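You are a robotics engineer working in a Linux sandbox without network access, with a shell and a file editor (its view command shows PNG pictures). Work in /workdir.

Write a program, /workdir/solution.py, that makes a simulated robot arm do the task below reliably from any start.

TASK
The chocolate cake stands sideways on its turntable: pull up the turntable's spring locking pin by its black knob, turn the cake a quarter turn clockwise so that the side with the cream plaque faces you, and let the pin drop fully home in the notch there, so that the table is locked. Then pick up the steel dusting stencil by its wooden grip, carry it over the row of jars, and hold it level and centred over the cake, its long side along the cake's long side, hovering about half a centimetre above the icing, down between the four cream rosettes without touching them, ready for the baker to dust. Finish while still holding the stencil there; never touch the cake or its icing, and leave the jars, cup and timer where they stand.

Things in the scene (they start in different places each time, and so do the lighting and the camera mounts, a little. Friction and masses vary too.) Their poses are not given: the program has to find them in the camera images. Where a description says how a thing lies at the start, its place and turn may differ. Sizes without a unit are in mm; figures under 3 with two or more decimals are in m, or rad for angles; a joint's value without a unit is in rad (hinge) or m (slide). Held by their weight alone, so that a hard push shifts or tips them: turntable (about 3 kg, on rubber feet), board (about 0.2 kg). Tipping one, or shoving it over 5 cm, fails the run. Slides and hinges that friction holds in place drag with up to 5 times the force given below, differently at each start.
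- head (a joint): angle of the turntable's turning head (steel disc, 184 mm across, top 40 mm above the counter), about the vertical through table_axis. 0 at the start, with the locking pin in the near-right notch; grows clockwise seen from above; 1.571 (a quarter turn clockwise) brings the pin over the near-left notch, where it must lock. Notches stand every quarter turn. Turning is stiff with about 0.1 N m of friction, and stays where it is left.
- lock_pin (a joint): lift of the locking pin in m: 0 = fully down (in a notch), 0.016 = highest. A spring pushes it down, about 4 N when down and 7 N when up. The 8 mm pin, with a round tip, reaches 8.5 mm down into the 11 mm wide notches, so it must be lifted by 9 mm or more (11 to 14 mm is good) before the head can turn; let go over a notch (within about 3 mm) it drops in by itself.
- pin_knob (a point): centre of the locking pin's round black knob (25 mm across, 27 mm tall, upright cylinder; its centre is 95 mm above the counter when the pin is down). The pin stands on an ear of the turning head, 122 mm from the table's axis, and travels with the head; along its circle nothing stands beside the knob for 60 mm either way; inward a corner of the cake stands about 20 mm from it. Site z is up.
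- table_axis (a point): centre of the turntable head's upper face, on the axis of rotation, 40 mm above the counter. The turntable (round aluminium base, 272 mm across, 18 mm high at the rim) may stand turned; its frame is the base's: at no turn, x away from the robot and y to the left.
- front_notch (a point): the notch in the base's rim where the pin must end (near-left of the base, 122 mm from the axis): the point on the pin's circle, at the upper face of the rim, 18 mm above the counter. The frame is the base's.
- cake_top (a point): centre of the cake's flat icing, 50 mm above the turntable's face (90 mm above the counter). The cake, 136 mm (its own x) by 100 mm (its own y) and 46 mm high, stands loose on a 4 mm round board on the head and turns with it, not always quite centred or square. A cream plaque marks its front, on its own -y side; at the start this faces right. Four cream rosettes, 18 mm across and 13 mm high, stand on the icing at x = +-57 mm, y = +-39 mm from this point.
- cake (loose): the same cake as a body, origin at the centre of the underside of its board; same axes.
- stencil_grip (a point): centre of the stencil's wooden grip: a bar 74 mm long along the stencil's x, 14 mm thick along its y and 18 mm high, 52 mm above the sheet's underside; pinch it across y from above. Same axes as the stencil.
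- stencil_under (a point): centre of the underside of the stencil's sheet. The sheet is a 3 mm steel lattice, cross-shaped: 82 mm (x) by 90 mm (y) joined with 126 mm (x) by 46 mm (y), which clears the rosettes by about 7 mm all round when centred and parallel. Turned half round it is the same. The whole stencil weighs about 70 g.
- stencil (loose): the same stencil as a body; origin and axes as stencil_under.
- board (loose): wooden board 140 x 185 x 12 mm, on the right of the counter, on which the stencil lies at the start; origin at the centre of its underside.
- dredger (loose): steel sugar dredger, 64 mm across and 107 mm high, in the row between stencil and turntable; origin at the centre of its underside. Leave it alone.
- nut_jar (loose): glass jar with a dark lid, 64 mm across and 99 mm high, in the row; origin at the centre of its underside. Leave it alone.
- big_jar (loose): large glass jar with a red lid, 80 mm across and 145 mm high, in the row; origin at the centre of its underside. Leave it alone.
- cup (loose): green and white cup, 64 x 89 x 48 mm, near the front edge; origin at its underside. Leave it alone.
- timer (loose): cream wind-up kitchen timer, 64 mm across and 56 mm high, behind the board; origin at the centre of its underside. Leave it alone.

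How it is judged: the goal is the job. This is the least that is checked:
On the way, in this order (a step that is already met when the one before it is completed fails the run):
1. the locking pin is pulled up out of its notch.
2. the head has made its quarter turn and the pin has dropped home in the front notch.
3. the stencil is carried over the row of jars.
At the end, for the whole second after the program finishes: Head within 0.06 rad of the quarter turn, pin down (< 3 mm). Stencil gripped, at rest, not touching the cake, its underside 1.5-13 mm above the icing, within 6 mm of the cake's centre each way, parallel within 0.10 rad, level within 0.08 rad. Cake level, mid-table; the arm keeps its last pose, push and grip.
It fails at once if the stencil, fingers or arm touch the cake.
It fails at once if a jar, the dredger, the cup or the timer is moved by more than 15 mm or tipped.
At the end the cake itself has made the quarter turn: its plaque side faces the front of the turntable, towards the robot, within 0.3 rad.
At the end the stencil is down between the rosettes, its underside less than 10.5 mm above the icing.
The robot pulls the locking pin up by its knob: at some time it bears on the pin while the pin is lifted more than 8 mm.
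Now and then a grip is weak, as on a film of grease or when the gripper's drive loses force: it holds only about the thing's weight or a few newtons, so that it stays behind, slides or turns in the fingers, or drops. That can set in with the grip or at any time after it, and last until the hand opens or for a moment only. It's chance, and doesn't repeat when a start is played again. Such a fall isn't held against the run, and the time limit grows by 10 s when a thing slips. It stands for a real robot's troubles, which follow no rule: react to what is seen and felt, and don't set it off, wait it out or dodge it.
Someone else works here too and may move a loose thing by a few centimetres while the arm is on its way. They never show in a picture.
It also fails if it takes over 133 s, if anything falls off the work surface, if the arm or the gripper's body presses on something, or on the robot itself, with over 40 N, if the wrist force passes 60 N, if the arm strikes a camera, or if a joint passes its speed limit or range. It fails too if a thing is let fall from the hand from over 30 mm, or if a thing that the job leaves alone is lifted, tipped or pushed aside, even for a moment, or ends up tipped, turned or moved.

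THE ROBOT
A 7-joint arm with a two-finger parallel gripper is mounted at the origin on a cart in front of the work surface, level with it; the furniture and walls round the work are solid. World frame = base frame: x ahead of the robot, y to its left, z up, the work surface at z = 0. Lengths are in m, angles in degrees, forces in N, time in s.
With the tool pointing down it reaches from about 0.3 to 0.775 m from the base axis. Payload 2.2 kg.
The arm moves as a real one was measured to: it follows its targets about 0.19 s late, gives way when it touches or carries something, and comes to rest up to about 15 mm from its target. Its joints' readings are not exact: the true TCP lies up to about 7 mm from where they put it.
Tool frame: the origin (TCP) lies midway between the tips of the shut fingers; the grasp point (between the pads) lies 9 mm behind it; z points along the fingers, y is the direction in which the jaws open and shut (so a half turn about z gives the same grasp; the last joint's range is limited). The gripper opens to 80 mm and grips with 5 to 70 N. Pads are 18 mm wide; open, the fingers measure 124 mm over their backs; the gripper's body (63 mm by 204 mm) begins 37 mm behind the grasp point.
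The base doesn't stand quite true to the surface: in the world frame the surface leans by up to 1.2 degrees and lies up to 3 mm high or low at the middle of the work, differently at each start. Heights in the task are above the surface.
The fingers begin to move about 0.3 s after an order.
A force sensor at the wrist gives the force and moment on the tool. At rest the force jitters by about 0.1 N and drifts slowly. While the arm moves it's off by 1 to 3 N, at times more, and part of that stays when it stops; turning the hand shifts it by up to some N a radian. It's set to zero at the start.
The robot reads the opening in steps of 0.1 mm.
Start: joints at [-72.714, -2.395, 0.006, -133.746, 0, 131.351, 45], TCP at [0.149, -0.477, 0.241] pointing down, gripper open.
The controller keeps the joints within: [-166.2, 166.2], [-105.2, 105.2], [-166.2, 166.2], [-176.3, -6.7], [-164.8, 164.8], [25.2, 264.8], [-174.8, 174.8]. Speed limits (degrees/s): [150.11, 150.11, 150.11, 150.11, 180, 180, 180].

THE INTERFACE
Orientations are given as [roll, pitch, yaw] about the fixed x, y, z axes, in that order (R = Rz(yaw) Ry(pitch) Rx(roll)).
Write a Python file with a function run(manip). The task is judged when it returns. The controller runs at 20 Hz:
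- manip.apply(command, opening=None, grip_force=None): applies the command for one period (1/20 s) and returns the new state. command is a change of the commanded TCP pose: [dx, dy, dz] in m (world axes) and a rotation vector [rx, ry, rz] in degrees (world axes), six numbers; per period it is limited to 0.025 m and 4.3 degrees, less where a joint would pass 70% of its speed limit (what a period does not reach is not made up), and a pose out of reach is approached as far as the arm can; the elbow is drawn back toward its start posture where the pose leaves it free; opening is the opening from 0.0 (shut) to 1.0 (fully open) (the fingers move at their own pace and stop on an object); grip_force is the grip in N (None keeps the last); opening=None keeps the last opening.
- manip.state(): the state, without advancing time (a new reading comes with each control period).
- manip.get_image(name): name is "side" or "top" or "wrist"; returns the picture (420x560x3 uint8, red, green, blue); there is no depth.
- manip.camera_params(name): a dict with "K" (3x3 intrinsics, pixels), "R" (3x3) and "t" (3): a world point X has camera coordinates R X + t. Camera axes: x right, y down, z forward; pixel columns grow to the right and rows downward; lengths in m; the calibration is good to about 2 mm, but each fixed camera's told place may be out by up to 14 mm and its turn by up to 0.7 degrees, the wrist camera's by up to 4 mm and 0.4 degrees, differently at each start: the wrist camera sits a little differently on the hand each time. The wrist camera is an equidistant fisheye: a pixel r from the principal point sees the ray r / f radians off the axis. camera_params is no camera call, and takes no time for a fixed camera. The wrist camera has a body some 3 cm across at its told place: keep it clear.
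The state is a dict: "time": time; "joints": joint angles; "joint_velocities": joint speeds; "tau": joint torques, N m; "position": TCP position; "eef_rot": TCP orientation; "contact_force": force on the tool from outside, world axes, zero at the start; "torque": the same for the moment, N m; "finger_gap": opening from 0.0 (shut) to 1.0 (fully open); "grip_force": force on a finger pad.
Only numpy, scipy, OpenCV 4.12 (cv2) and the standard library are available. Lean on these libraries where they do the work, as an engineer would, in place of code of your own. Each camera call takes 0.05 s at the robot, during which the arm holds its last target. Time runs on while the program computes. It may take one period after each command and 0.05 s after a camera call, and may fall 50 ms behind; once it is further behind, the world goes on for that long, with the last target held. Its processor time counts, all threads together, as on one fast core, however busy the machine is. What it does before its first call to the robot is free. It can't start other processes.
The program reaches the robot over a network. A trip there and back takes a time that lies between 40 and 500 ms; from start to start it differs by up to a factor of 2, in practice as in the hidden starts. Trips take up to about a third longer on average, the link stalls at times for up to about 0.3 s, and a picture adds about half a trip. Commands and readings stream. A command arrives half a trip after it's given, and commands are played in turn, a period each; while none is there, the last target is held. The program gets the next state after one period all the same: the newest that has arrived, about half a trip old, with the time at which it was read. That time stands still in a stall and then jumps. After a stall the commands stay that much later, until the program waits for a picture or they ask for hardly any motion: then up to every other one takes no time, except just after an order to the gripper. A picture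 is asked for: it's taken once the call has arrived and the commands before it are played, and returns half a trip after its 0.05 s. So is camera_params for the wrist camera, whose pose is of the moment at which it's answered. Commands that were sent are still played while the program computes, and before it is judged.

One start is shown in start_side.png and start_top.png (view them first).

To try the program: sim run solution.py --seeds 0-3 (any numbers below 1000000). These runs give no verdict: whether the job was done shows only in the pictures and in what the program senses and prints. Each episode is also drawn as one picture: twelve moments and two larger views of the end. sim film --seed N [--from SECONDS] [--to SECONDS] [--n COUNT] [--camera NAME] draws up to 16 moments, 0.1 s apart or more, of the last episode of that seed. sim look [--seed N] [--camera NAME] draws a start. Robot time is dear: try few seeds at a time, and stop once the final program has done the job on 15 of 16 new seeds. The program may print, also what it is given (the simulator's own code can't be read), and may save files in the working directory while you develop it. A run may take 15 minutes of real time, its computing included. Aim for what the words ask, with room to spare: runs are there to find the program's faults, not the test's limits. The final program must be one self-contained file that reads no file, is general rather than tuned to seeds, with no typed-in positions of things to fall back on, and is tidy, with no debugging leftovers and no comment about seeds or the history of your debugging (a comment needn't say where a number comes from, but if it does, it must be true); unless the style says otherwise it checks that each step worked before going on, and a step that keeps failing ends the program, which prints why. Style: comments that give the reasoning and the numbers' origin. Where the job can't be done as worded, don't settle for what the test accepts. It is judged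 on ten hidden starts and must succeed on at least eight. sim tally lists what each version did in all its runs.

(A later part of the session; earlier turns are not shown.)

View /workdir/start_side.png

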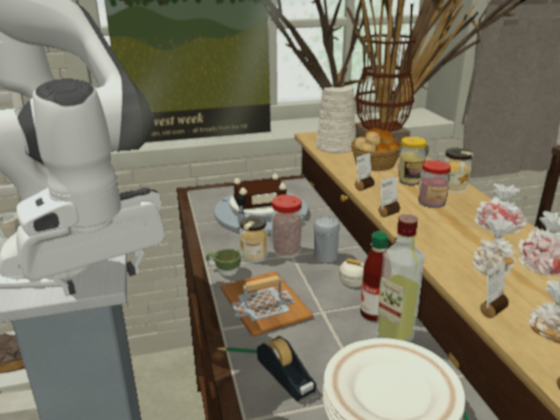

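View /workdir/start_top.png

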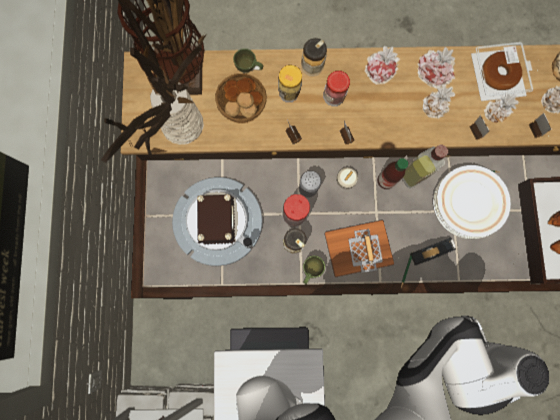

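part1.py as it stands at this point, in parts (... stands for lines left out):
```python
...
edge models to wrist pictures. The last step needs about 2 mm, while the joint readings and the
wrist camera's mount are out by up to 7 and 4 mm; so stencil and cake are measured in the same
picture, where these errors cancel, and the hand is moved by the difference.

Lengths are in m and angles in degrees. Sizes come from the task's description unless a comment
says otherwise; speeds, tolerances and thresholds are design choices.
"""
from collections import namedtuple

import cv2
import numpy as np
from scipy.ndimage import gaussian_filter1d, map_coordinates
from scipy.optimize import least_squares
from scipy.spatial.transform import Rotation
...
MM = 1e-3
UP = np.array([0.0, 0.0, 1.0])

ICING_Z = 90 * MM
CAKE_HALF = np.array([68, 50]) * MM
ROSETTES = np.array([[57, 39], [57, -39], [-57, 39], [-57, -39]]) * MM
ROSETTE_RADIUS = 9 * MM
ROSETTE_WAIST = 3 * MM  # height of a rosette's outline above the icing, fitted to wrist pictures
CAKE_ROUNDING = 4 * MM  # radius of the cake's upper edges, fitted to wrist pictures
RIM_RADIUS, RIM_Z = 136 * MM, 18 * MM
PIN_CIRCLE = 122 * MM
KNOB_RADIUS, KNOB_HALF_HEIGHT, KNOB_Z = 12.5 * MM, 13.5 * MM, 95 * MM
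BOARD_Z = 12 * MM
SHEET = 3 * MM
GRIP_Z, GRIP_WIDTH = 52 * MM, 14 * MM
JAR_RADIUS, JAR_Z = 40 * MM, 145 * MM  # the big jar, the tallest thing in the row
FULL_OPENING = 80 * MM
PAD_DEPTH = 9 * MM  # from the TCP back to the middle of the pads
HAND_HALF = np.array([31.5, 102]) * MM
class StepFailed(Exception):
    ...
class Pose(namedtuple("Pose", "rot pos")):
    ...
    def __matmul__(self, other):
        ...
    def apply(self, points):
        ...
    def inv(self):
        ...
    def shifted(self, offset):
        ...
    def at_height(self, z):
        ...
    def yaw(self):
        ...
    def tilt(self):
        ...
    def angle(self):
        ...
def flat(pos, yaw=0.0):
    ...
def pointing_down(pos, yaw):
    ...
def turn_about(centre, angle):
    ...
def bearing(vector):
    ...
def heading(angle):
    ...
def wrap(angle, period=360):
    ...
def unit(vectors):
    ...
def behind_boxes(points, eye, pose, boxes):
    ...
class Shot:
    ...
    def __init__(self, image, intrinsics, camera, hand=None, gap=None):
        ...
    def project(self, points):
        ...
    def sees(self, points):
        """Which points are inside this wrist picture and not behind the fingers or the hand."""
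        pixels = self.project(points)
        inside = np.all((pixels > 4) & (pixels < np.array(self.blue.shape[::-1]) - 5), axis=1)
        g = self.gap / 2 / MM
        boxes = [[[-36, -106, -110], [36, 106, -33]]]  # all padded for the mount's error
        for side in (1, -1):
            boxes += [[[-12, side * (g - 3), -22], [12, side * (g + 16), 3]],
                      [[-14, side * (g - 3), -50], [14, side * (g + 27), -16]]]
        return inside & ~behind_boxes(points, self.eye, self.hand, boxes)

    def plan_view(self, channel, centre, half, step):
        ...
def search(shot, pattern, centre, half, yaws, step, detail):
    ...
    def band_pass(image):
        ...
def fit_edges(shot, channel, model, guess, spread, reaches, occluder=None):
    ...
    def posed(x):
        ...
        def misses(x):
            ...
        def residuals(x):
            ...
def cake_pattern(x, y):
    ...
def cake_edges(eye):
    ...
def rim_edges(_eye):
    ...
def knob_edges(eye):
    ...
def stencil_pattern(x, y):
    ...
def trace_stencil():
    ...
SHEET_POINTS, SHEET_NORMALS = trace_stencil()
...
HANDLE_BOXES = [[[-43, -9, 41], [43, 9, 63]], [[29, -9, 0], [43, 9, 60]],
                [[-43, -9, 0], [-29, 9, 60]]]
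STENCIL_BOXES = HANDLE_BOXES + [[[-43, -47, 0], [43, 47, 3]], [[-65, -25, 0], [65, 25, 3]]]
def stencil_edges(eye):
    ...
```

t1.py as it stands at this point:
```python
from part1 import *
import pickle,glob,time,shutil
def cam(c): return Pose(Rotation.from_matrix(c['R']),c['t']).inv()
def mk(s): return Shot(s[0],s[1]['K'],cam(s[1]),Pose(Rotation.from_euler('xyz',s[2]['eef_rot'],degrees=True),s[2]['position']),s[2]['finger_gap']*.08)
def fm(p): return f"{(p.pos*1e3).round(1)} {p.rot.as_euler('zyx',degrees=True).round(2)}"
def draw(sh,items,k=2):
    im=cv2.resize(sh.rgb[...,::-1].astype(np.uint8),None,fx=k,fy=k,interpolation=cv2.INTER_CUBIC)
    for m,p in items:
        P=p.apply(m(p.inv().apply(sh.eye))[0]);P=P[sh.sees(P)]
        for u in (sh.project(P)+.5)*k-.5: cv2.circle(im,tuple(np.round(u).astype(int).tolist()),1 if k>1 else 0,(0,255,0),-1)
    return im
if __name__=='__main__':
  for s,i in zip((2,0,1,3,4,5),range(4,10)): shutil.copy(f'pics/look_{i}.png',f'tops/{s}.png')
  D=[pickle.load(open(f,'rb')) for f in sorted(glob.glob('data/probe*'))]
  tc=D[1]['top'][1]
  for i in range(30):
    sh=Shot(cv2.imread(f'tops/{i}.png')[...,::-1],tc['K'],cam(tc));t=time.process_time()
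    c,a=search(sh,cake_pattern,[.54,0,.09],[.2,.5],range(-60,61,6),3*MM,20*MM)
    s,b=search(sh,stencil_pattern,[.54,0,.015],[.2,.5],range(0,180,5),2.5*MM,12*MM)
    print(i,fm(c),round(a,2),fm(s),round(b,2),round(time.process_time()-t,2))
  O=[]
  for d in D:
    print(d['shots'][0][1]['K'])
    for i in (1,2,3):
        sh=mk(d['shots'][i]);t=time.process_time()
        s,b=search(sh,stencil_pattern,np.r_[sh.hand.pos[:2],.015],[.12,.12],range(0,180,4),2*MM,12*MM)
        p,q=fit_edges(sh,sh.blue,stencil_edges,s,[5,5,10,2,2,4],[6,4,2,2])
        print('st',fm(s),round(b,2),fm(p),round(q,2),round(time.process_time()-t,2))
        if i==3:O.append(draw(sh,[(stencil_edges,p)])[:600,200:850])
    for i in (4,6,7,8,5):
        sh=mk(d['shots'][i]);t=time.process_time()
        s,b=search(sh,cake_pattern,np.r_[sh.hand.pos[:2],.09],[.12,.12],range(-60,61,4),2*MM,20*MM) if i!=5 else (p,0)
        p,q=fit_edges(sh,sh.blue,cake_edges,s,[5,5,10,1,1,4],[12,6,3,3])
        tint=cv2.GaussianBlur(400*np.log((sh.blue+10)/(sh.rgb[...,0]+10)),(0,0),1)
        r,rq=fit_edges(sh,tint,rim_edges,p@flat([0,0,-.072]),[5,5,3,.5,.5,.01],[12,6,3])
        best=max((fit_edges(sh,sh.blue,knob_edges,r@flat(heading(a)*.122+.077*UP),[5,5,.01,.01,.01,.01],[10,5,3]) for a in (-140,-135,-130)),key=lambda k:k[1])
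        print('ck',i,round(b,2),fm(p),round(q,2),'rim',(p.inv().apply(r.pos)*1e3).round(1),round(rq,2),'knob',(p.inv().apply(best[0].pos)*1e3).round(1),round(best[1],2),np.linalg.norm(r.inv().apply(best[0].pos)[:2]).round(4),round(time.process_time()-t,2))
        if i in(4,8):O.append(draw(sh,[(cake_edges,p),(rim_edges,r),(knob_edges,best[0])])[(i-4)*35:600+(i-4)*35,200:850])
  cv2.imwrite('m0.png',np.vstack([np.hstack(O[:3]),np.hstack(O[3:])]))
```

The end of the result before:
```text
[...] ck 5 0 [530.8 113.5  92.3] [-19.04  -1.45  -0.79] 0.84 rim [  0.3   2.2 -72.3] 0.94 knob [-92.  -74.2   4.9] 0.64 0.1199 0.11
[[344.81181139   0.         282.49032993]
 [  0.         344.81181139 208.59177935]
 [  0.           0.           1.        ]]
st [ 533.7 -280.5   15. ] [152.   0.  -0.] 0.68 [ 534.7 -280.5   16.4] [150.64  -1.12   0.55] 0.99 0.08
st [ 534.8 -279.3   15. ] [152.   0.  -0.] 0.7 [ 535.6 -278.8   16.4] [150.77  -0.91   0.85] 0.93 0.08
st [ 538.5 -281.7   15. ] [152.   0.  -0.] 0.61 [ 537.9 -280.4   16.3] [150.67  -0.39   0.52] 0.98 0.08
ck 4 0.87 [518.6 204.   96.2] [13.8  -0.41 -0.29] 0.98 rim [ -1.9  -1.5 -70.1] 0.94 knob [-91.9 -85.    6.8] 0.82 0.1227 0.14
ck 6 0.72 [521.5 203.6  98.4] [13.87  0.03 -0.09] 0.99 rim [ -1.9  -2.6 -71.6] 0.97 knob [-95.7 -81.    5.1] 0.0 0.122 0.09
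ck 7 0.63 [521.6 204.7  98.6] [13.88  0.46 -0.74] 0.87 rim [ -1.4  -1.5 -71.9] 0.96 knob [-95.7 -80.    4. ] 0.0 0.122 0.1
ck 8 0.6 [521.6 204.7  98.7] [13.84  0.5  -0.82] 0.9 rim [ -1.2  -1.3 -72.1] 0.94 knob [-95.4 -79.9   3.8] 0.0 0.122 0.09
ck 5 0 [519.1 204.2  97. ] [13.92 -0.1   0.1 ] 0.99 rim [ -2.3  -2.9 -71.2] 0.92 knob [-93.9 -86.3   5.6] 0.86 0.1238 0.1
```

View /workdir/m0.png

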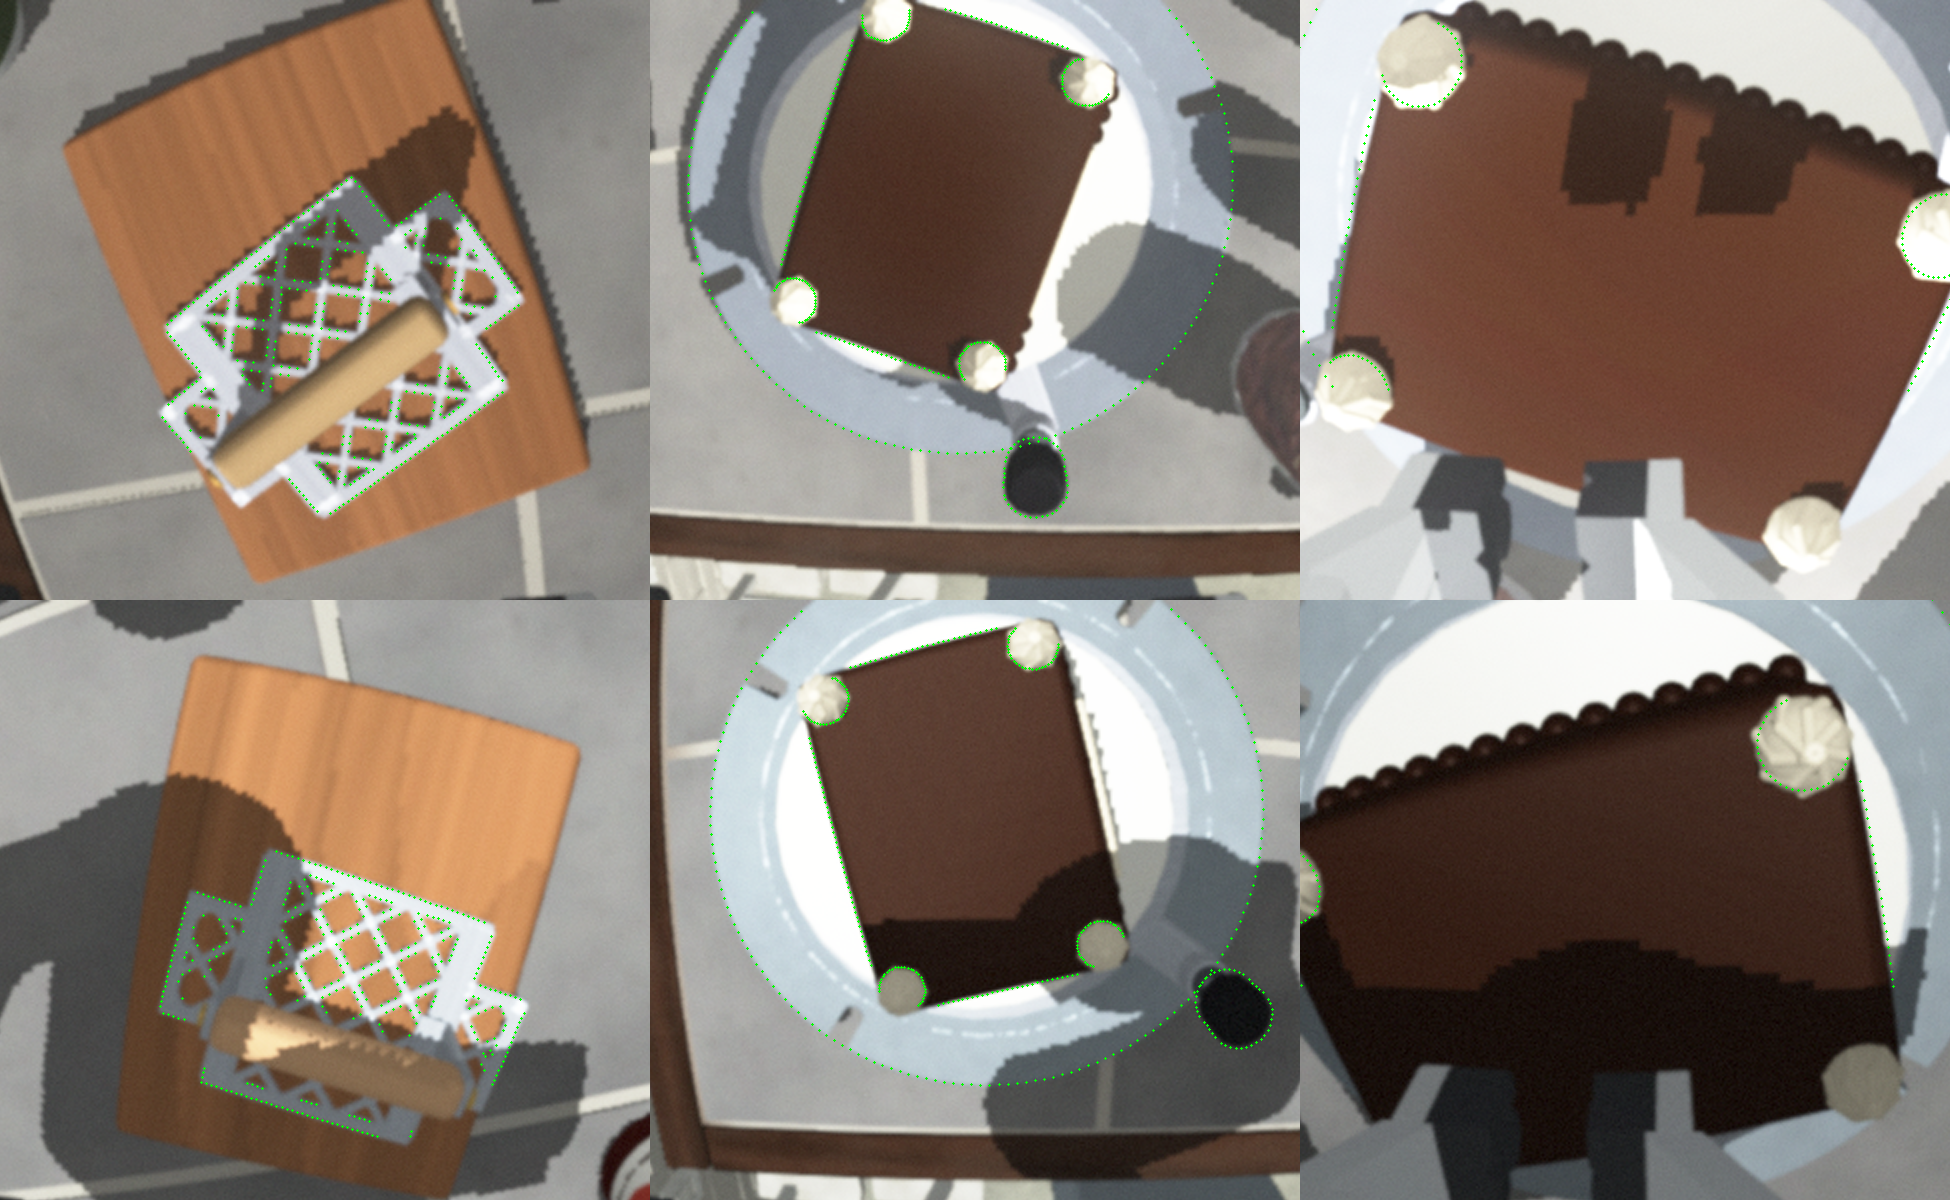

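```bash
cd /workdir; python3 - <<'E'
s=open('part1.py').read()
a=s.index("        inside = np.all((pixels > 4)");b=s.index("        return inside &")
s=s[:a]+'''        # The hand's body fills the picture from about row 370 down.
        inside = np.all((pixels > 4) & (pixels < [self.blue.shape[1] - 5, 365]), axis=1)
        g = self.gap / 2 / MM
        boxes = []  # each finger's tip and root, padded for the camera mount's error
        for side in (1, -1):
            boxes += [[[-11, side * (g - 3), -20], [11, side * (g + 13), 2]],
                      [[-12, side * (g - 3), -46], [12, side * (g + 24), -14]]]
'''+s[b:]
open('part1.py','w').write(s)
E
cat > t2.py <<'E'
from t1 import *
import part1
D=[pickle.load(open(f,'rb')) for f in sorted(glob.glob('data/probe*'))]
S=[]
for d in D:
  for i in (4,6,7,8):
    sh=mk(d['shots'][i]);s,b=search(sh,cake_pattern,np.r_[sh.hand.pos[:2],.09],[.12,.12],range(-60,61,4),2*MM,20*MM)
    S.append((sh,fit_edges(sh,sh.blue,cake_edges,s,[5,5,10,1,1,4],[12,6,3,3])[0]))
ls=part1.least_squares;last=[0]
def L(*a,**k): last[0]=ls(*a,**k);return last[0]
part1.least_squares=L
for rr in (9,9.3):
 for w in (1,2,3,4):
  for r in (2,3,4,5):
    part1.ROSETTE_WAIST=w*MM;part1.CAKE_ROUNDING=r*MM;part1.ROSETTE_RADIUS=rr*MM;c=[];z=[];sw=[];rz=[]
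    for sh,p in S:
        q,_=fit_edges(sh,sh.blue,cake_edges,p,[5,5,10,1,1,4],[3,3]);c.append(last[0].cost/len(last[0].fun));z.append(q.pos[2]-p.pos[2]);sw.append(last[0].x[6])
    print(rr,w,r,np.mean(c).round(4),'dz',(np.mean(z)*1e3).round(2),'swell',np.mean(sw).round(2))
O=[]
for sh,p in (S[2],S[3],S[6],S[7]):
    _,g=sh.plan_view(sh.blue,p.pos,[.25,.25],.004);g=g.reshape(-1,3);g=g[~sh.sees(g)];im=sh.rgb[...,::-1].astype(np.uint8).copy()
    for u in sh.project(g): cv2.circle(im,tuple(u.round().astype(int).tolist()),0,(0,255,0))
    O.append(im)
cv2.imwrite('m0.png',np.vstack([np.hstack(O[:2]),np.hstack(O[2:]),cv2.resize(D[1]['side'][0][...,::-1],None,fx=2,fy=2)]))
# shelf's front edge: rays from both fixed cameras, in the x-z plane
for n in ('top','side'):
    im,c=D[1][n];h=cv2.cvtColor(im,cv2.COLOR_RGB2HSV);m=(h[...,0]>13)&(h[...,0]<24)&(h[...,1]>90)&(h[...,2]>130)
    uv=(300,np.nonzero(m[:165,300])[0].max()) if n=='top' else (430+np.nonzero(m[330,430:])[0].min(),330)
    o=cam(c).pos;d=c['R'].T@np.linalg.solve(c['K'],[*uv,1]);print(n,uv,[(z,(o+d*(z-o[2])/d[2])[0].round(3)) for z in (.1,.15,.2,.25,.3)])
E
python3 t2.py
```

View /workdir/m0.png

```text
9 1 2 0.1677 dz -0.82 swell 0.5
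9 1 3 0.1502 dz -0.71 swell 0.48
9 1 4 0.1156 dz -0.12 swell 0.52
9 1 5 0.0911 dz 0.6 swell 0.6
9 2 2 0.1421 dz -1.12 swell 0.66
9 2 3 0.1122 dz -0.78 swell 0.67
9 2 4 0.0894 dz -0.14 swell 0.71
9 2 5 0.088 dz 0.58 swell 0.82
9 3 2 0.1109 dz -1.35 swell 0.83
9 3 3 0.0954 dz -0.81 swell 0.86
9 3 4 0.0943 dz -0.07 swell 0.99
9 3 5 0.0958 dz 0.67 swell 1.08
9 4 2 0.1004 dz -1.41 swell 1.01
9 4 3 0.0962 dz -0.81 swell 1.05
9 4 4 0.0954 dz -0.14 swell 1.08
9 4 5 0.0947 dz 0.49 swell 1.0
9.3 1 2 0.1854 dz -0.83 swell 0.24
9.3 1 3 0.1823 dz -1.12 swell 0.12
9.3 1 4 0.1496 dz -0.71 swell 0.09
9.3 1 5 0.1217 dz 0.1 swell 0.22
9.3 2 2 0.1728 dz -1.25 swell 0.38
9.3 2 3 0.1469 dz -1.28 swell 0.25
9.3 2 4 0.1164 dz -0.67 swell 0.28
9.3 2 5 0.0999 dz 0.01 swell 0.35
9.3 3 2 0.1406 dz -1.69 swell 0.44
9.3 3 3 0.116 dz -1.33 swell 0.43
9.3 3 4 0.103 dz -0.63 swell 0.52
9.3 3 5 0.1023 dz 0.05 swell 0.58
9.3 4 2 0.1168 dz -2.0 swell 0.53
9.3 4 3 0.1058 dz -1.41 swell 0.56
9.3 4 4 0.1028 dz -0.76 swell 0.6
9.3 4 5 0.0999 dz -0.21 swell 0.58
top (300, np.int64(147)) [(0.1, np.float64(0.735)), (0.15, np.float64(0.719)), (0.2, np.float64(0.704)), (0.25, np.float64(0.688)), (0.3, np.float64(0.672))]
side (np.int64(506), 330) [(0.1, np.float64(0.743)), (0.15, np.float64(0.697)), (0.2, np.float64(0.651)), (0.25, np.float64(0.605)), (0.3, np.float64(0.56))]
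```

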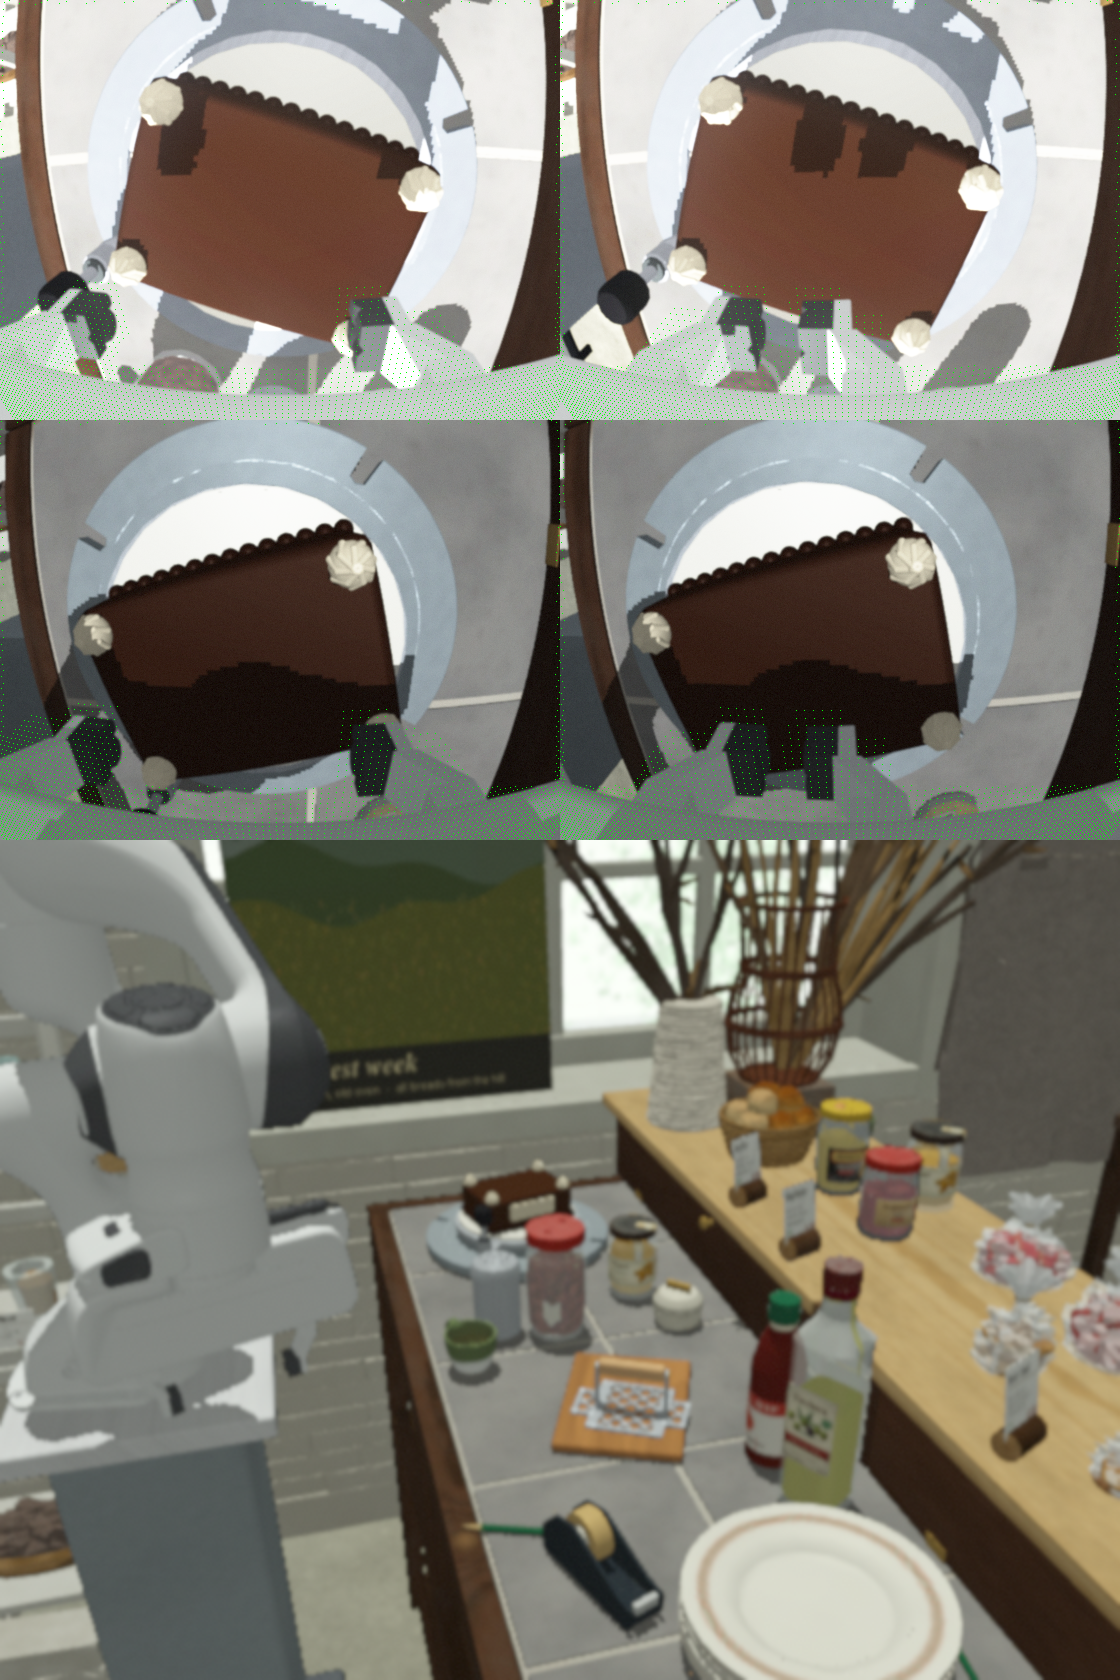

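```bash
cd /workdir; sed -i 's/^ROSETTE_WAIST = 3 /ROSETTE_WAIST = 2 /; s/^CAKE_ROUNDING = 4 /CAKE_ROUNDING = 4.5 /' part1.py
cat > part2.py <<'E'
Turntable = namedtuple("Turntable", "cake axis knob")  # cake_top's pose and two points


def fit_cake(shot, guess, spread, reaches=(12, 6, 3, 3), stencil=None):
    occluder = stencil and (stencil, STENCIL_BOXES)
    cake, share = fit_edges(shot, shot.blue, cake_edges, guess, spread, reaches, occluder)
    if share < 0.55:
        raise StepFailed(f"the cake is not where expected ({share:.0%} of its edges seen)")
    return cake


def fit_turntable(shot, cake):
    """Find the axis and the knob in a picture in which the cake has been fitted."""
    # The base can be as bright as the counter, but it is bluer.
    tint = cv2.GaussianBlur(400 * np.log((shot.blue + 10) / (shot.rgb[..., 0] + 10)), (0, 0), 1)
    rim, _ = fit_edges(shot, tint, rim_edges, cake @ flat((RIM_Z - ICING_Z) * UP),
                       [4, 4, 1, 0.3, 0.3, 0.01], (12, 6, 3))
    # The pin stands off the corner at the cake's -x, -y, give or take the cake's skew.
    guesses = [rim @ flat(PIN_CIRCLE * heading(a) + (KNOB_Z - RIM_Z) * UP)
               for a in range(-145, -124, 5)]
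    knob, share = max((fit_edges(shot, shot.blue, knob_edges, guess, [5, 5] + [0.01] * 4,
                                 (12, 5, 3)) for guess in guesses), key=lambda fit: fit[1])
    if share < 0.35:
        raise StepFailed(f"the knob is not to be seen ({share:.0%} of its edges)")
    return Turntable(cake, rim.apply((KNOB_Z - RIM_Z) * UP), knob.pos)


def red_lid_points(shot, axis):
    """Points on the big jar's lid near the turntable: red, but not the orange of wood."""
    view, grid = shot.plan_view(shot.rgb, np.r_[axis[:2], JAR_Z], (0.3, 0.3), 4 * MM)
    r, g, b = np.moveaxis(view, -1, 0)
    red = ((r > 60) & (r > 1.8 * g) & (g - b < 0.25 * (r - g))).astype(np.uint8)
    points = grid[cv2.morphologyEx(red, cv2.MORPH_OPEN, np.ones((3, 3))) > 0]
    if shot.hand:
        points = points[shot.sees(points)]
    return points[np.linalg.norm((points - axis)[:, :2], axis=1) > RIM_RADIUS]


def find_stencil(shot, near, half, heights):
    """The pose of the stencil, standing within `half` of `near` at about one of `heights`."""
    for z in heights:
        guess, _ = search(shot, stencil_pattern, np.r_[near[:2], z + SHEET], (half, half),
                          range(0, 180, 4), 2 * MM, 12 * MM)
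        stencil, share = fit_edges(shot, shot.blue, stencil_edges, guess.at_height(z),
                                   [5, 5, 10, 4, 4, 4], (6, 4, 3, 2, 2))
        if share > 0.7:
            return stencil
    raise StepFailed("the stencil is not to be seen standing upright")


def stencil_in_hand(shot, expected):
    """The held stencil's pose in the hand's frame, refined from `expected`."""
    stencil, share = fit_edges(shot, shot.blue, stencil_edges, shot.hand @ expected,
                               [3, 3, 3, 2, 3, 2], (10, 5, 3, 2))
    if share < 0.45:  # lower than on the board: steel shows poorly before the pale turntable
        raise StepFailed(f"the stencil is not where it was gripped ({share:.0%} of its edges seen)")
    return shot.hand.inv() @ stencil


# --------------------------------------------------------------------------------------- arm

PERIOD = 0.05
SETTLE = 0.5  # s for the arm, 0.19 s late, to come to rest after its target has
GRIP_FORCE = 45.0  # N: several times what the pin's 7 N spring calls for
TRAVEL_Z = 0.24  # TCP height; the sheet, 43 mm lower, then clears the big jar by 50 mm


class Arm:
    """Smooth, watched moves of the commanded pose, and pictures taken at rest."""

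    def __init__(self, manip):
        self.manip = manip
        self.state = manip.state()
        self.target = self.pose
        # Asking for the wrist camera's pose costs a round trip, so do it once: that gives both
        # the camera's place on the hand and a first idea of the link's delay.
        self.wrist_intrinsics, camera = self.camera("wrist")
        self.mount = self.pose.inv() @ camera
        self.trip = float(np.clip(2 * (manip.state()["time"] - self.state["time"]), 0.1, 0.6))

    @property
    def pose(self):
        return Pose(Rotation.from_euler("xyz", self.state["eef_rot"], degrees=True),
                    np.array(self.state["position"]))

    @property
    def gap(self):
        return self.state["finger_gap"] * FULL_OPENING

    @property
    def force(self):
        return np.array(self.state["contact_force"])

    def camera(self, name):
        params = self.manip.camera_params(name)
        return params["K"], Pose(Rotation.from_matrix(params["R"]), np.array(params["t"])).inv()

    def step(self, target, watch=None, **gripper):
        """One control period; `watch` may raise StepFailed to stop the motion."""
        turn = (target.rot * self.target.rot.inv()).as_rotvec(degrees=True)
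        self.state = self.manip.apply(np.r_[target.pos - self.target.pos, turn], **gripper)
        self.target = target
        if watch:
            watch()

    def move(self, goal, speed=0.22, watch=None):
        """A straight move at a mean `speed`, slow enough that the controller clips nothing."""
        start = self.target
        shift, turn = goal.pos - start.pos, (goal.rot * start.rot.inv()).as_rotvec()
        seconds = 0.2 + max(np.linalg.norm(shift) / speed, np.degrees(np.linalg.norm(turn)) / 45)
        for u in ease(seconds):
            self.step(Pose(Rotation.from_rotvec(u * turn) * start.rot, start.pos + u * shift), watch)

    def correct(self, goal, speed=0.05, watch=None):
        """From rest, move the target by what the hand lacks of `goal`: the arm stops short."""
        now = self.pose
        self.move(Pose(goal.rot * now.rot.inv() * self.target.rot,
                       self.target.pos + goal.pos - now.pos), speed, watch)

    def rest(self, watch=None):
        """Hold until the readings show the outcome of all commands; return the mean force."""
        until = self.state["time"] + self.trip + SETTLE
        forces = []
        while self.state["time"] < until:
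            self.step(self.target, watch)
            forces.append(self.force)
        return np.mean(forces[-4:], axis=0)

    def look(self, watch=None):
        """A wrist picture. It waits for the commands, so the state after it is the picture's."""
        for _ in range(round(SETTLE / PERIOD)):
            self.step(self.target, watch)
        image = self.manip.get_image("wrist")
        self.state = self.manip.state()
        return Shot(image, self.wrist_intrinsics, self.pose @ self.mount, self.pose, self.gap)

    def set_gap(self, gap):
        self.step(self.target, opening=gap / FULL_OPENING, grip_force=GRIP_FORCE)

    def work_fingers(self, gap):
        """Open or shut, and wait until the fingers have stopped; return the force after that."""
        self.set_gap(gap)
        for _ in range(round(0.5 / PERIOD)):  # they set off 0.3 s late
            self.step(self.target)
        return self.rest()

    def force_watch(self, limit):
        """A watch that stops the motion once the force differs from now by `limit` newtons."""
        zero, changes = self.force, [0.0, 0.0]

        def watch():
            changes.append(np.linalg.norm(self.force - zero))
            if min(changes[-3:]) > limit:  # three readings in a row, as motion makes spikes
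                raise StepFailed(f"the hand met {changes[-1]:.0f} N of resistance")
        return watch

    def rise(self, watch=None):
        if self.target.pos[2] < TRAVEL_Z - 5 * MM:
            self.move(self.target.at_height(TRAVEL_Z), 0.15, watch)


def ease(seconds):
    """Progress from 0 to 1, a value each period, setting off and arriving at zero speed."""
    u = np.linspace(0, 1, int(np.ceil(seconds / PERIOD)) + 1)[1:]
    return u * u * (3 - 2 * u)


# --------------------------------------------------------------------------------- turntable

PIN_LIFT = 12.5 * MM  # the middle of the good range, 11 to 14 mm
KNOB_GAP = 50 * MM  # 12 mm to spare at each side of the knob


def survey(arm, cake):
    """Look down on the whole turntable, from the knob's side, given the cake's rough pose."""
    inward = cake.yaw + 45
    arm.rise()
    arm.move(pointing_down(cake.pos - 55 * MM * heading(inward), inward).at_height(TRAVEL_Z))
    shot = arm.look()
    guess, _ = search(shot, cake_pattern, cake.pos, (0.08, 0.08),
                      cake.yaw + np.arange(-60, 61, 4), 2 * MM, 20 * MM)
    return fit_turntable(shot, fit_cake(shot, guess, [5, 5, 10, 1, 1, 4])), shot


def knob_grasp(table, turn, lid):
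    """The hand's pose on the knob, for a turn of the head by `turn`, clear of the points `lid`.

    Jaws that shut along the pin's circle keep furthest from the cake. But the hand's body is
    lower than the big jar, so it is twisted about the round knob as far as that jar requires.
    """
    # The pads take the knob's upper 16 mm, which keeps the fingertips above the icing's level.
    tcp = table.knob - 3 * MM * UP
    inward = bearing(table.axis - table.knob)

    def clearance(grasp):
        swept = np.vstack([(turn_about(table.axis, a) @ grasp).inv().apply(lid)
                           for a in np.linspace(0, turn, 19)])
        outside = np.maximum(np.abs(swept[:, :2]) - HAND_HALF, 0)
        return np.linalg.norm(outside, axis=1).min(initial=20 * MM)  # more gains nothing

    twists = sorted(range(-45, 46, 5), key=abs)
    return max((pointing_down(tcp, inward + twist) for twist in twists), key=clearance)


def grip_knob(arm, table, goal_yaw, lid):
    """Grip the knob after a second, closer look; return the turntable as seen then."""
    arm.set_gap(KNOB_GAP)
    turn = wrap(goal_yaw - table.cake.yaw)
    grasp = knob_grasp(table, turn, lid)
    arm.move(grasp.shifted(75 * MM * UP), 0.15)
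    shot = arm.look()
    table = fit_turntable(shot, fit_cake(shot, table.cake, [4, 4, 2, 0.3, 0.3, 1]))
    grasp = knob_grasp(table, turn, np.vstack([lid, red_lid_points(shot, table.axis)]))
    watch = arm.force_watch(8)
    arm.move(grasp.shifted(22 * MM * UP), 0.1, watch)
    arm.rest(watch)
    arm.correct(grasp, watch=watch)
    zero = arm.rest(watch)
    arm.work_fingers(0)
    if abs(arm.gap - 2 * KNOB_RADIUS) > 3 * MM:
        raise StepFailed(f"the fingers shut to {arm.gap / MM:.1f} mm, not on the knob")
    return table, zero


def pull_pin(arm, lift, zero):
    """Raise the knob by `lift`, making up for the arm's sag under the spring."""
    goal = arm.pose.pos[2] + lift
    watch = arm.force_watch(16)
    for _ in range(4):
        arm.move(arm.target.shifted((goal - arm.pose.pos[2]) * UP), 0.03, watch)
        pull = (zero - arm.rest(watch))[2]
        if abs(goal - arm.pose.pos[2]) < 1 * MM or pull > 10:  # over 7 N is the pin's top stop
            break
    if pull < 3:  # the spring pulls with 4 N at the least
        raise StepFailed(f"the knob slipped: its spring pulls with only {pull:.1f} N")


def swing(arm, table, turn, zero):
    """Lead the knob round the axis by `turn`, giving way where the arc is not quite true."""
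    start, give = arm.target, np.zeros(3)
    normal = table.cake.rot.apply(UP)
    # Friction takes up to 0.5 N m / 0.122 m = 4 N; much more means the pin is in a notch.
    watch = arm.force_watch(13)
    for u in ease(0.3 + abs(turn) / 20):
        spin = Rotation.from_rotvec(u * turn * normal, degrees=True)
        arm.step((Pose(spin, table.axis) @ flat(-table.axis) @ start).shifted(give), watch)
        force = arm.force - zero
        outward = heading(bearing(arm.pose.pos - table.axis))
        radial = force @ outward
        excess = (radial - np.clip(radial, -3, 3)) * outward + min(force[2] + 9, 0) * UP
        give += 0.04 * MM * excess  # slow, to stay stable with up to 0.8 s in the loop


def turn_head(arm, table, goal_yaw, lid, pin_down):
    """Pull the pin, turn until the cake stands at `goal_yaw`, and lower the pin again."""
    table, zero = grip_knob(arm, table, goal_yaw, lid)
    cake_in_hand = arm.pose.inv() @ table.cake
    low = arm.pose.pos[2]
    pull_pin(arm, PIN_LIFT if pin_down else PIN_LIFT - 8.5 * MM, zero)
    cake_in_hand = cake_in_hand.shifted((arm.pose.pos[2] - low) * UP)  # the hand's z is down
    left = wrap(goal_yaw - table.cake.yaw)
    for _ in range(5):
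        swing(arm, table, left, zero)
        shot = arm.look()
        cake = fit_cake(shot, shot.hand @ cake_in_hand, [3, 3, 1.5, 0.3, 0.3, 2], (20, 10, 5, 3, 3))
        cake_in_hand = shot.hand.inv() @ cake
        left = wrap(goal_yaw - cake.yaw)
        if abs(left) < 0.45:  # 1 mm at the pin, which has 1.5 mm of play each way
            break
    # Let the spring down gently: lower until it no longer pulls.
    for _ in range(round(25 / 0.5)):
        arm.step(arm.target.shifted(-0.5 * MM * UP))
        if (arm.force - zero)[2] > -1:
            break


def lock_quarter_turn(arm, top, rough_cake):
    """Turn and lock the head, as often as it takes; return the cake's pose afterwards."""
    first, shot = retry("finding the turntable", lambda: survey(arm, rough_cake))
    goal_yaw = first.cake.yaw - 90  # the cake turns with the head, so it is the protractor
    # The cake, seen by both cameras, tells how far the top camera is out.
    lid = np.vstack([red_lid_points(top, rough_cake.pos) + first.cake.pos - rough_cake.pos,
                     red_lid_points(shot, first.axis)])
    knob_home = flat(first.cake.inv().apply(first.knob))
    table, pin_down = first, True

    def attempt():
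        nonlocal table, pin_down
        try:
            turn_head(arm, table, goal_yaw, lid, pin_down)
        except StepFailed as failure:
            print(f"turn broken off: {failure}")
            arm.move(arm.pose)  # take the load off before letting go
        arm.work_fingers(KNOB_GAP)
        turned = bearing(arm.pose.pos - table.axis) - bearing(table.knob - table.axis)
        arm.move(arm.target.shifted(60 * MM * UP), 0.15)
        arm.set_gap(FULL_OPENING)
        table, view = survey(arm, turn_about(table.axis, turned) @ table.cake)
        knob, _ = fit_edges(view, view.blue, knob_edges, table.cake @ knob_home,
                            [0.05, 0.05, 10] + [0.01] * 3, (10, 5, 3))
        lift = (table.cake.inv().apply(knob.pos) - knob_home.pos)[2]
        pin_down = lift < 4 * MM  # on the rim it would stand 8.5 mm higher
        left = wrap(goal_yaw - table.cake.yaw)
        report = f"head {left:+.1f} deg from the quarter turn, pin {lift / MM:+.1f} mm from home"
        if abs(left) > 1.2 or not pin_down:  # the pin's play is 0.7 degrees each way
            raise StepFailed(report)
        print(f"locked: {report}")
        return table.cake

    return retry("turning the cake", attempt)


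# ----------------------------------------------------------------------------------- stencil

HOVER = 5.5 * MM  # "about half a centimetre"
STENCIL_GAP = 50 * MM
# The hand in the stencil's frame: pads 2 mm below the grip's middle, so that they still span
# that middle when the height is misjudged.
STENCIL_GRASP = pointing_down((GRIP_Z - PAD_DEPTH - 2 * MM) * UP, 0)


def facing(pose, yaw):
    """The pose or its half-turned twin, whichever points nearer to `yaw`."""
    return pose if abs(wrap(pose.yaw - yaw)) <= 90 else pose @ flat([0, 0, 0], 180)


def grip_stencil(arm, rough):
    """Find the stencil near `rough` and shut the fingers on its grip; return where it stands."""
    arm.rise()
    arm.set_gap(FULL_OPENING)
    # Yaws from -45 to 135 keep the last joint well in range all the way to the cake.
    yaw = facing(rough, 45).yaw
    arm.move(pointing_down(rough.pos - 20 * MM * heading(yaw), yaw).at_height(TRAVEL_Z))
    # On the board, or after a fall on the counter or on whatever else is there.
    heights = sorted(np.arange(0, 0.11, BOARD_Z), key=lambda z: abs(z - BOARD_Z))
    stencil = facing(find_stencil(arm.look(), rough.pos, 0.12, heights), yaw)
    arm.set_gap(STENCIL_GAP)

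    # Somebody may move it meanwhile, so look again from just above, until it has stayed put.
    watch = arm.force_watch(8)
    for _ in range(3):
        above = (stencil @ STENCIL_GRASP).shifted(45 * MM * UP)
        if np.linalg.norm((above.pos - arm.target.pos)[:2]) > 40 * MM:
            arm.move(above.at_height(arm.target.pos[2]))  # no slanting in among the jars
        arm.move(above, 0.13, watch)
        before = stencil
        stencil = facing(find_stencil(arm.look(), before.pos, 0.07, [before.pos[2]]), before.yaw)
        if np.linalg.norm(stencil.pos - before.pos) < 10 * MM:
            break
    arm.correct(stencil @ STENCIL_GRASP, watch=watch)
    stencil = facing(find_stencil(arm.look(watch), stencil.pos, 0.04, [stencil.pos[2]]), stencil.yaw)
    grasp = stencil @ STENCIL_GRASP
    if np.linalg.norm(grasp.pos - arm.pose.pos) > 15 * MM:
        raise StepFailed("the stencil moved as the hand came down")
    arm.correct(grasp, watch=watch)
    arm.work_fingers(0)
    return stencil


def grip_watch(arm):
    """A watch that stops the motion if the stencil's grip is lost or the hand meets something."""
    bump = arm.force_watch(10)

    def watch():
        if abs(arm.gap - GRIP_WIDTH) > 2.5 * MM:
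            raise StepFailed(f"the grip is not between the fingers ({arm.gap / MM:.1f} mm apart)")
        bump()
    return watch


def hover(arm, cake, held):
    """Carry the stencil over the jars and steer it down between the rosettes."""
    watch = grip_watch(arm)
    gripped = held

    def place(height):
        return facing(cake, 90) @ flat(height * UP)

    def measure(spread):
        """Update both poses from one picture; return the stencil's in the cake's frame."""
        nonlocal cake, held
        shot = arm.look(watch)
        held = stencil_in_hand(shot, held)
        slip = gripped.inv() @ held
        if np.linalg.norm(slip.pos) > 3 * MM or slip.angle > 3:
            raise StepFailed("the stencil is slipping in the fingers")
        cake = fit_cake(shot, cake, spread, stencil=shot.hand @ held)
        return place(0).inv() @ shot.hand @ held

    arm.rise(watch)
    arm.move((place(0) @ held.inv()).at_height(TRAVEL_Z), watch=watch)
    arm.move(place(50 * MM) @ held.inv(), 0.1, watch)
    measure([5, 5, 3, 0.3, 0.3, 2])
    # Line up above the 13 mm rosettes first, then go straight down.
    for height, tolerance in ((20 * MM, 3 * MM), (HOVER, 1.5 * MM)):
        for _ in range(6):
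            arm.correct(place(height) @ held.inv(), 0.03, watch)
            seen = measure([2, 2, 1, 0.2, 0.2, 1])
            miss = np.abs(seen.pos - height * UP).max()
            if miss < tolerance and seen.tilt < 1.2 and abs(seen.yaw) < 1.5:
                break
        else:
            if miss > 3 * MM or seen.angle > 2.5:
                raise StepFailed(f"the stencil stays {miss / MM:.1f} mm, {seen.angle:.1f} deg out")
    x, y, z = seen.pos / MM
    print(f"hovering {z:.1f} mm above the icing, ({x:+.1f}, {y:+.1f}) mm from its centre, "
          f"turned {seen.yaw:+.1f} deg, tilted {seen.tilt:.1f} deg")


def put_back(arm, grasp):
    """Set the stencil down where it was picked up, so that it can be gripped afresh."""
    if np.linalg.norm((grasp.pos - arm.target.pos)[:2]) > 15 * MM:
        arm.rise(grip_watch(arm))
        arm.move(grasp.at_height(TRAVEL_Z), watch=grip_watch(arm))
    arm.move(grasp.shifted(25 * MM * UP), 0.13, grip_watch(arm))
    arm.move(grasp, 0.02, arm.force_watch(5))


def bring_stencil(arm, stencil, cake):
    """Fetch the stencil and hold it over the cake; after a slip, grip it again."""
    def attempt():
        nonlocal stencil
        stencil = grip_stencil(arm, stencil)
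        grasp = arm.pose
        try:
            arm.move(arm.target.shifted(20 * MM * UP), 0.05, grip_watch(arm))
            expected = grasp.inv() @ stencil
            held = stencil_in_hand(arm.look(), expected)
            if abs(held.pos[2] - expected.pos[2]) > 3 * MM:
                raise StepFailed("the stencil slid down in the fingers")
            hover(arm, cake, held)
        except StepFailed:
            with suppress(StepFailed):  # it has touched down, or it is gone already
                put_back(arm, grasp)
            stencil = flat(arm.pose.pos, arm.pose.yaw)  # either way it is now below the hand
            arm.work_fingers(STENCIL_GAP)
            raise

    retry("bringing the stencil", attempt)


# --------------------------------------------------------------------------------------- job

def retry(what, attempt, tries=4):
    for _ in range(tries):
        try:
            return attempt()
        except StepFailed as failure:
            print(f"{what}: {failure}")
    raise StepFailed(f"{what} failed {tries} times")


def overview(arm):
    """The top camera's picture, and the rough poses of the cake and the stencil in it."""
    top = Shot(arm.manip.get_image("top"), *arm.camera("top"))
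    middle, half = np.array([0.54, 0, 0]), (0.2, 0.5)  # the counter within the arm's reach
    # The plaque faces right at the start, so the cake's x points away from the robot.
    cake, cake_score = search(top, cake_pattern, middle + ICING_Z * UP, half,
                              range(-60, 61, 6), 3 * MM, 20 * MM)
    stencil, stencil_score = search(top, stencil_pattern, middle + BOARD_Z * UP, half,
                                    range(0, 180, 5), 2.5 * MM, 12 * MM)
    if min(cake_score, stencil_score) < 0.4:  # true matches were measured at 0.6 to 0.85
        raise StepFailed(f"poor matches: cake {cake_score:.2f}, stencil {stencil_score:.2f}")
    return top, cake, stencil


def run(manip):
    arm = Arm(manip)
    try:
        top, cake, stencil = retry("finding cake and stencil", lambda: overview(arm))
        cake = lock_quarter_turn(arm, top, cake)
        bring_stencil(arm, stencil, cake)
    except StepFailed as failure:
        print(f"giving up: {failure}")
E
cat part1.py part2.py | sed 's/^from collections import namedtuple/&\nfrom contextlib import suppress/' > solution.py; rm part1.py part2.py; sed -i 's/from part1/from solution/' t1.py
cat > tail.py <<'E'

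import pickle, builtins
_A=[None];_S=[];_L=[];_F=[];_T=[]
def _t(): return _A[0].state['time'] if _A[0] else 0
def print(*a): builtins.print(f'[{_t():.1f}]',*a);_T.append(f'[{_t():.1f}] '+' '.join(map(str,a)))
_fe=fit_edges
def fit_edges(shot,ch,model,guess,*a,**k):
    p,q=_fe(shot,ch,model,guess,*a,**k)
    _F.append((len(_S)-1,model.__name__,tuple(p),q,tuple(guess)))
    _T.append(f"[{_t():.1f}] #{len(_S)-1} {model.__name__} {(p.pos*1e3).round(1)} {p.rot.as_euler('zyx',degrees=True).round(2)} q={q:.2f} d={((p.pos-guess.pos)*1e3).round(1)} {wrap(p.yaw-guess.yaw):.2f}")
    return p,q
_st=Arm.step;_lk=Arm.look
def _step(self,t,watch=None,**g):
    _A[0]=self
    try: _st(self,t,watch,**g)
    finally: _L.append((t.pos,t.yaw,self.state))
def _look(self,*a,**k):
    s=_lk(self,*a,**k);_S.append((s.rgb.astype(np.uint8),s.K,tuple(s.camera),tuple(s.hand),s.gap))
    _T.append(f"[{_t():.1f}] LOOK {(s.hand.pos*1e3).round(1)} {s.hand.yaw:.2f} err {((s.hand.pos-self.target.pos)*1e3).round(1)} F {self.force.round(1)} gap {s.gap*1e3:.1f} gf {self.state['grip_force']:.1f} v {np.abs(self.state['joint_velocities']).max():.2f}");return s
Arm.step=_step;Arm.look=_look
_run=run
def run(m):
    try: _run(m)
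    finally:
        tag='%05d'%(int(_S[0][0].sum())%100000) if _S else 'x'
        print('tag',tag,'trip',_A[0].trip)
        pickle.dump(dict(S=_S,L=_L,F=_F,T=_T),open(f'data/r{tag}.pkl','wb'))
E
cat > show.py <<'E'
import sys,os,solution
from t1 import *
f=f'data/r{sys.argv[1]}.pkl' if sys.argv[1]!='last' else max(glob.glob('data/r*'),key=os.path.getmtime)
d=pickle.load(open(f,'rb'))
def shot(i): s=d['S'][i];return Shot(s[0],s[1],Pose(*s[2]),Pose(*s[3]),s[4])
if len(sys.argv)>2:
    a,b,k=map(float,sys.argv[2:5])
    for p,y,s in d['L'][::int(k)]:
        if a<=s['time']<=b: print(f"{s['time']:.2f}",(p*1e3).round(1),round(y,1),(s['position']*1e3).round(1),s['eef_rot'].round(1),s['contact_force'].round(1),s['torque'][2].round(2),round(s['finger_gap']*80,1),round(s['grip_force'],1))
else:
    print('\n'.join(d['T']));O=[]
    for i in range(len(d['S'])):
        best={}
        for j,n,p,q,_ in d['F']:
            if j==i and q>=best.get(n,(0,0))[1]: best[n]=(p,q)
        O.append(draw(shot(i),[(getattr(solution,n),Pose(*p)) for n,(p,q) in best.items()],1));cv2.putText(O[-1],str(i),(5,410),0,1,(0,0,255),2)
    while len(O)%4:O.append(O[0]*0)
    cv2.imwrite('m0.png',np.vstack([np.hstack(O[i:i+4]) for i in range(0,len(O),4)]))
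E
cat solution.py tail.py > dbg.py; sim run dbg.py --seeds 0; python3 show.py last; python3 show.py last 8 30 5
```

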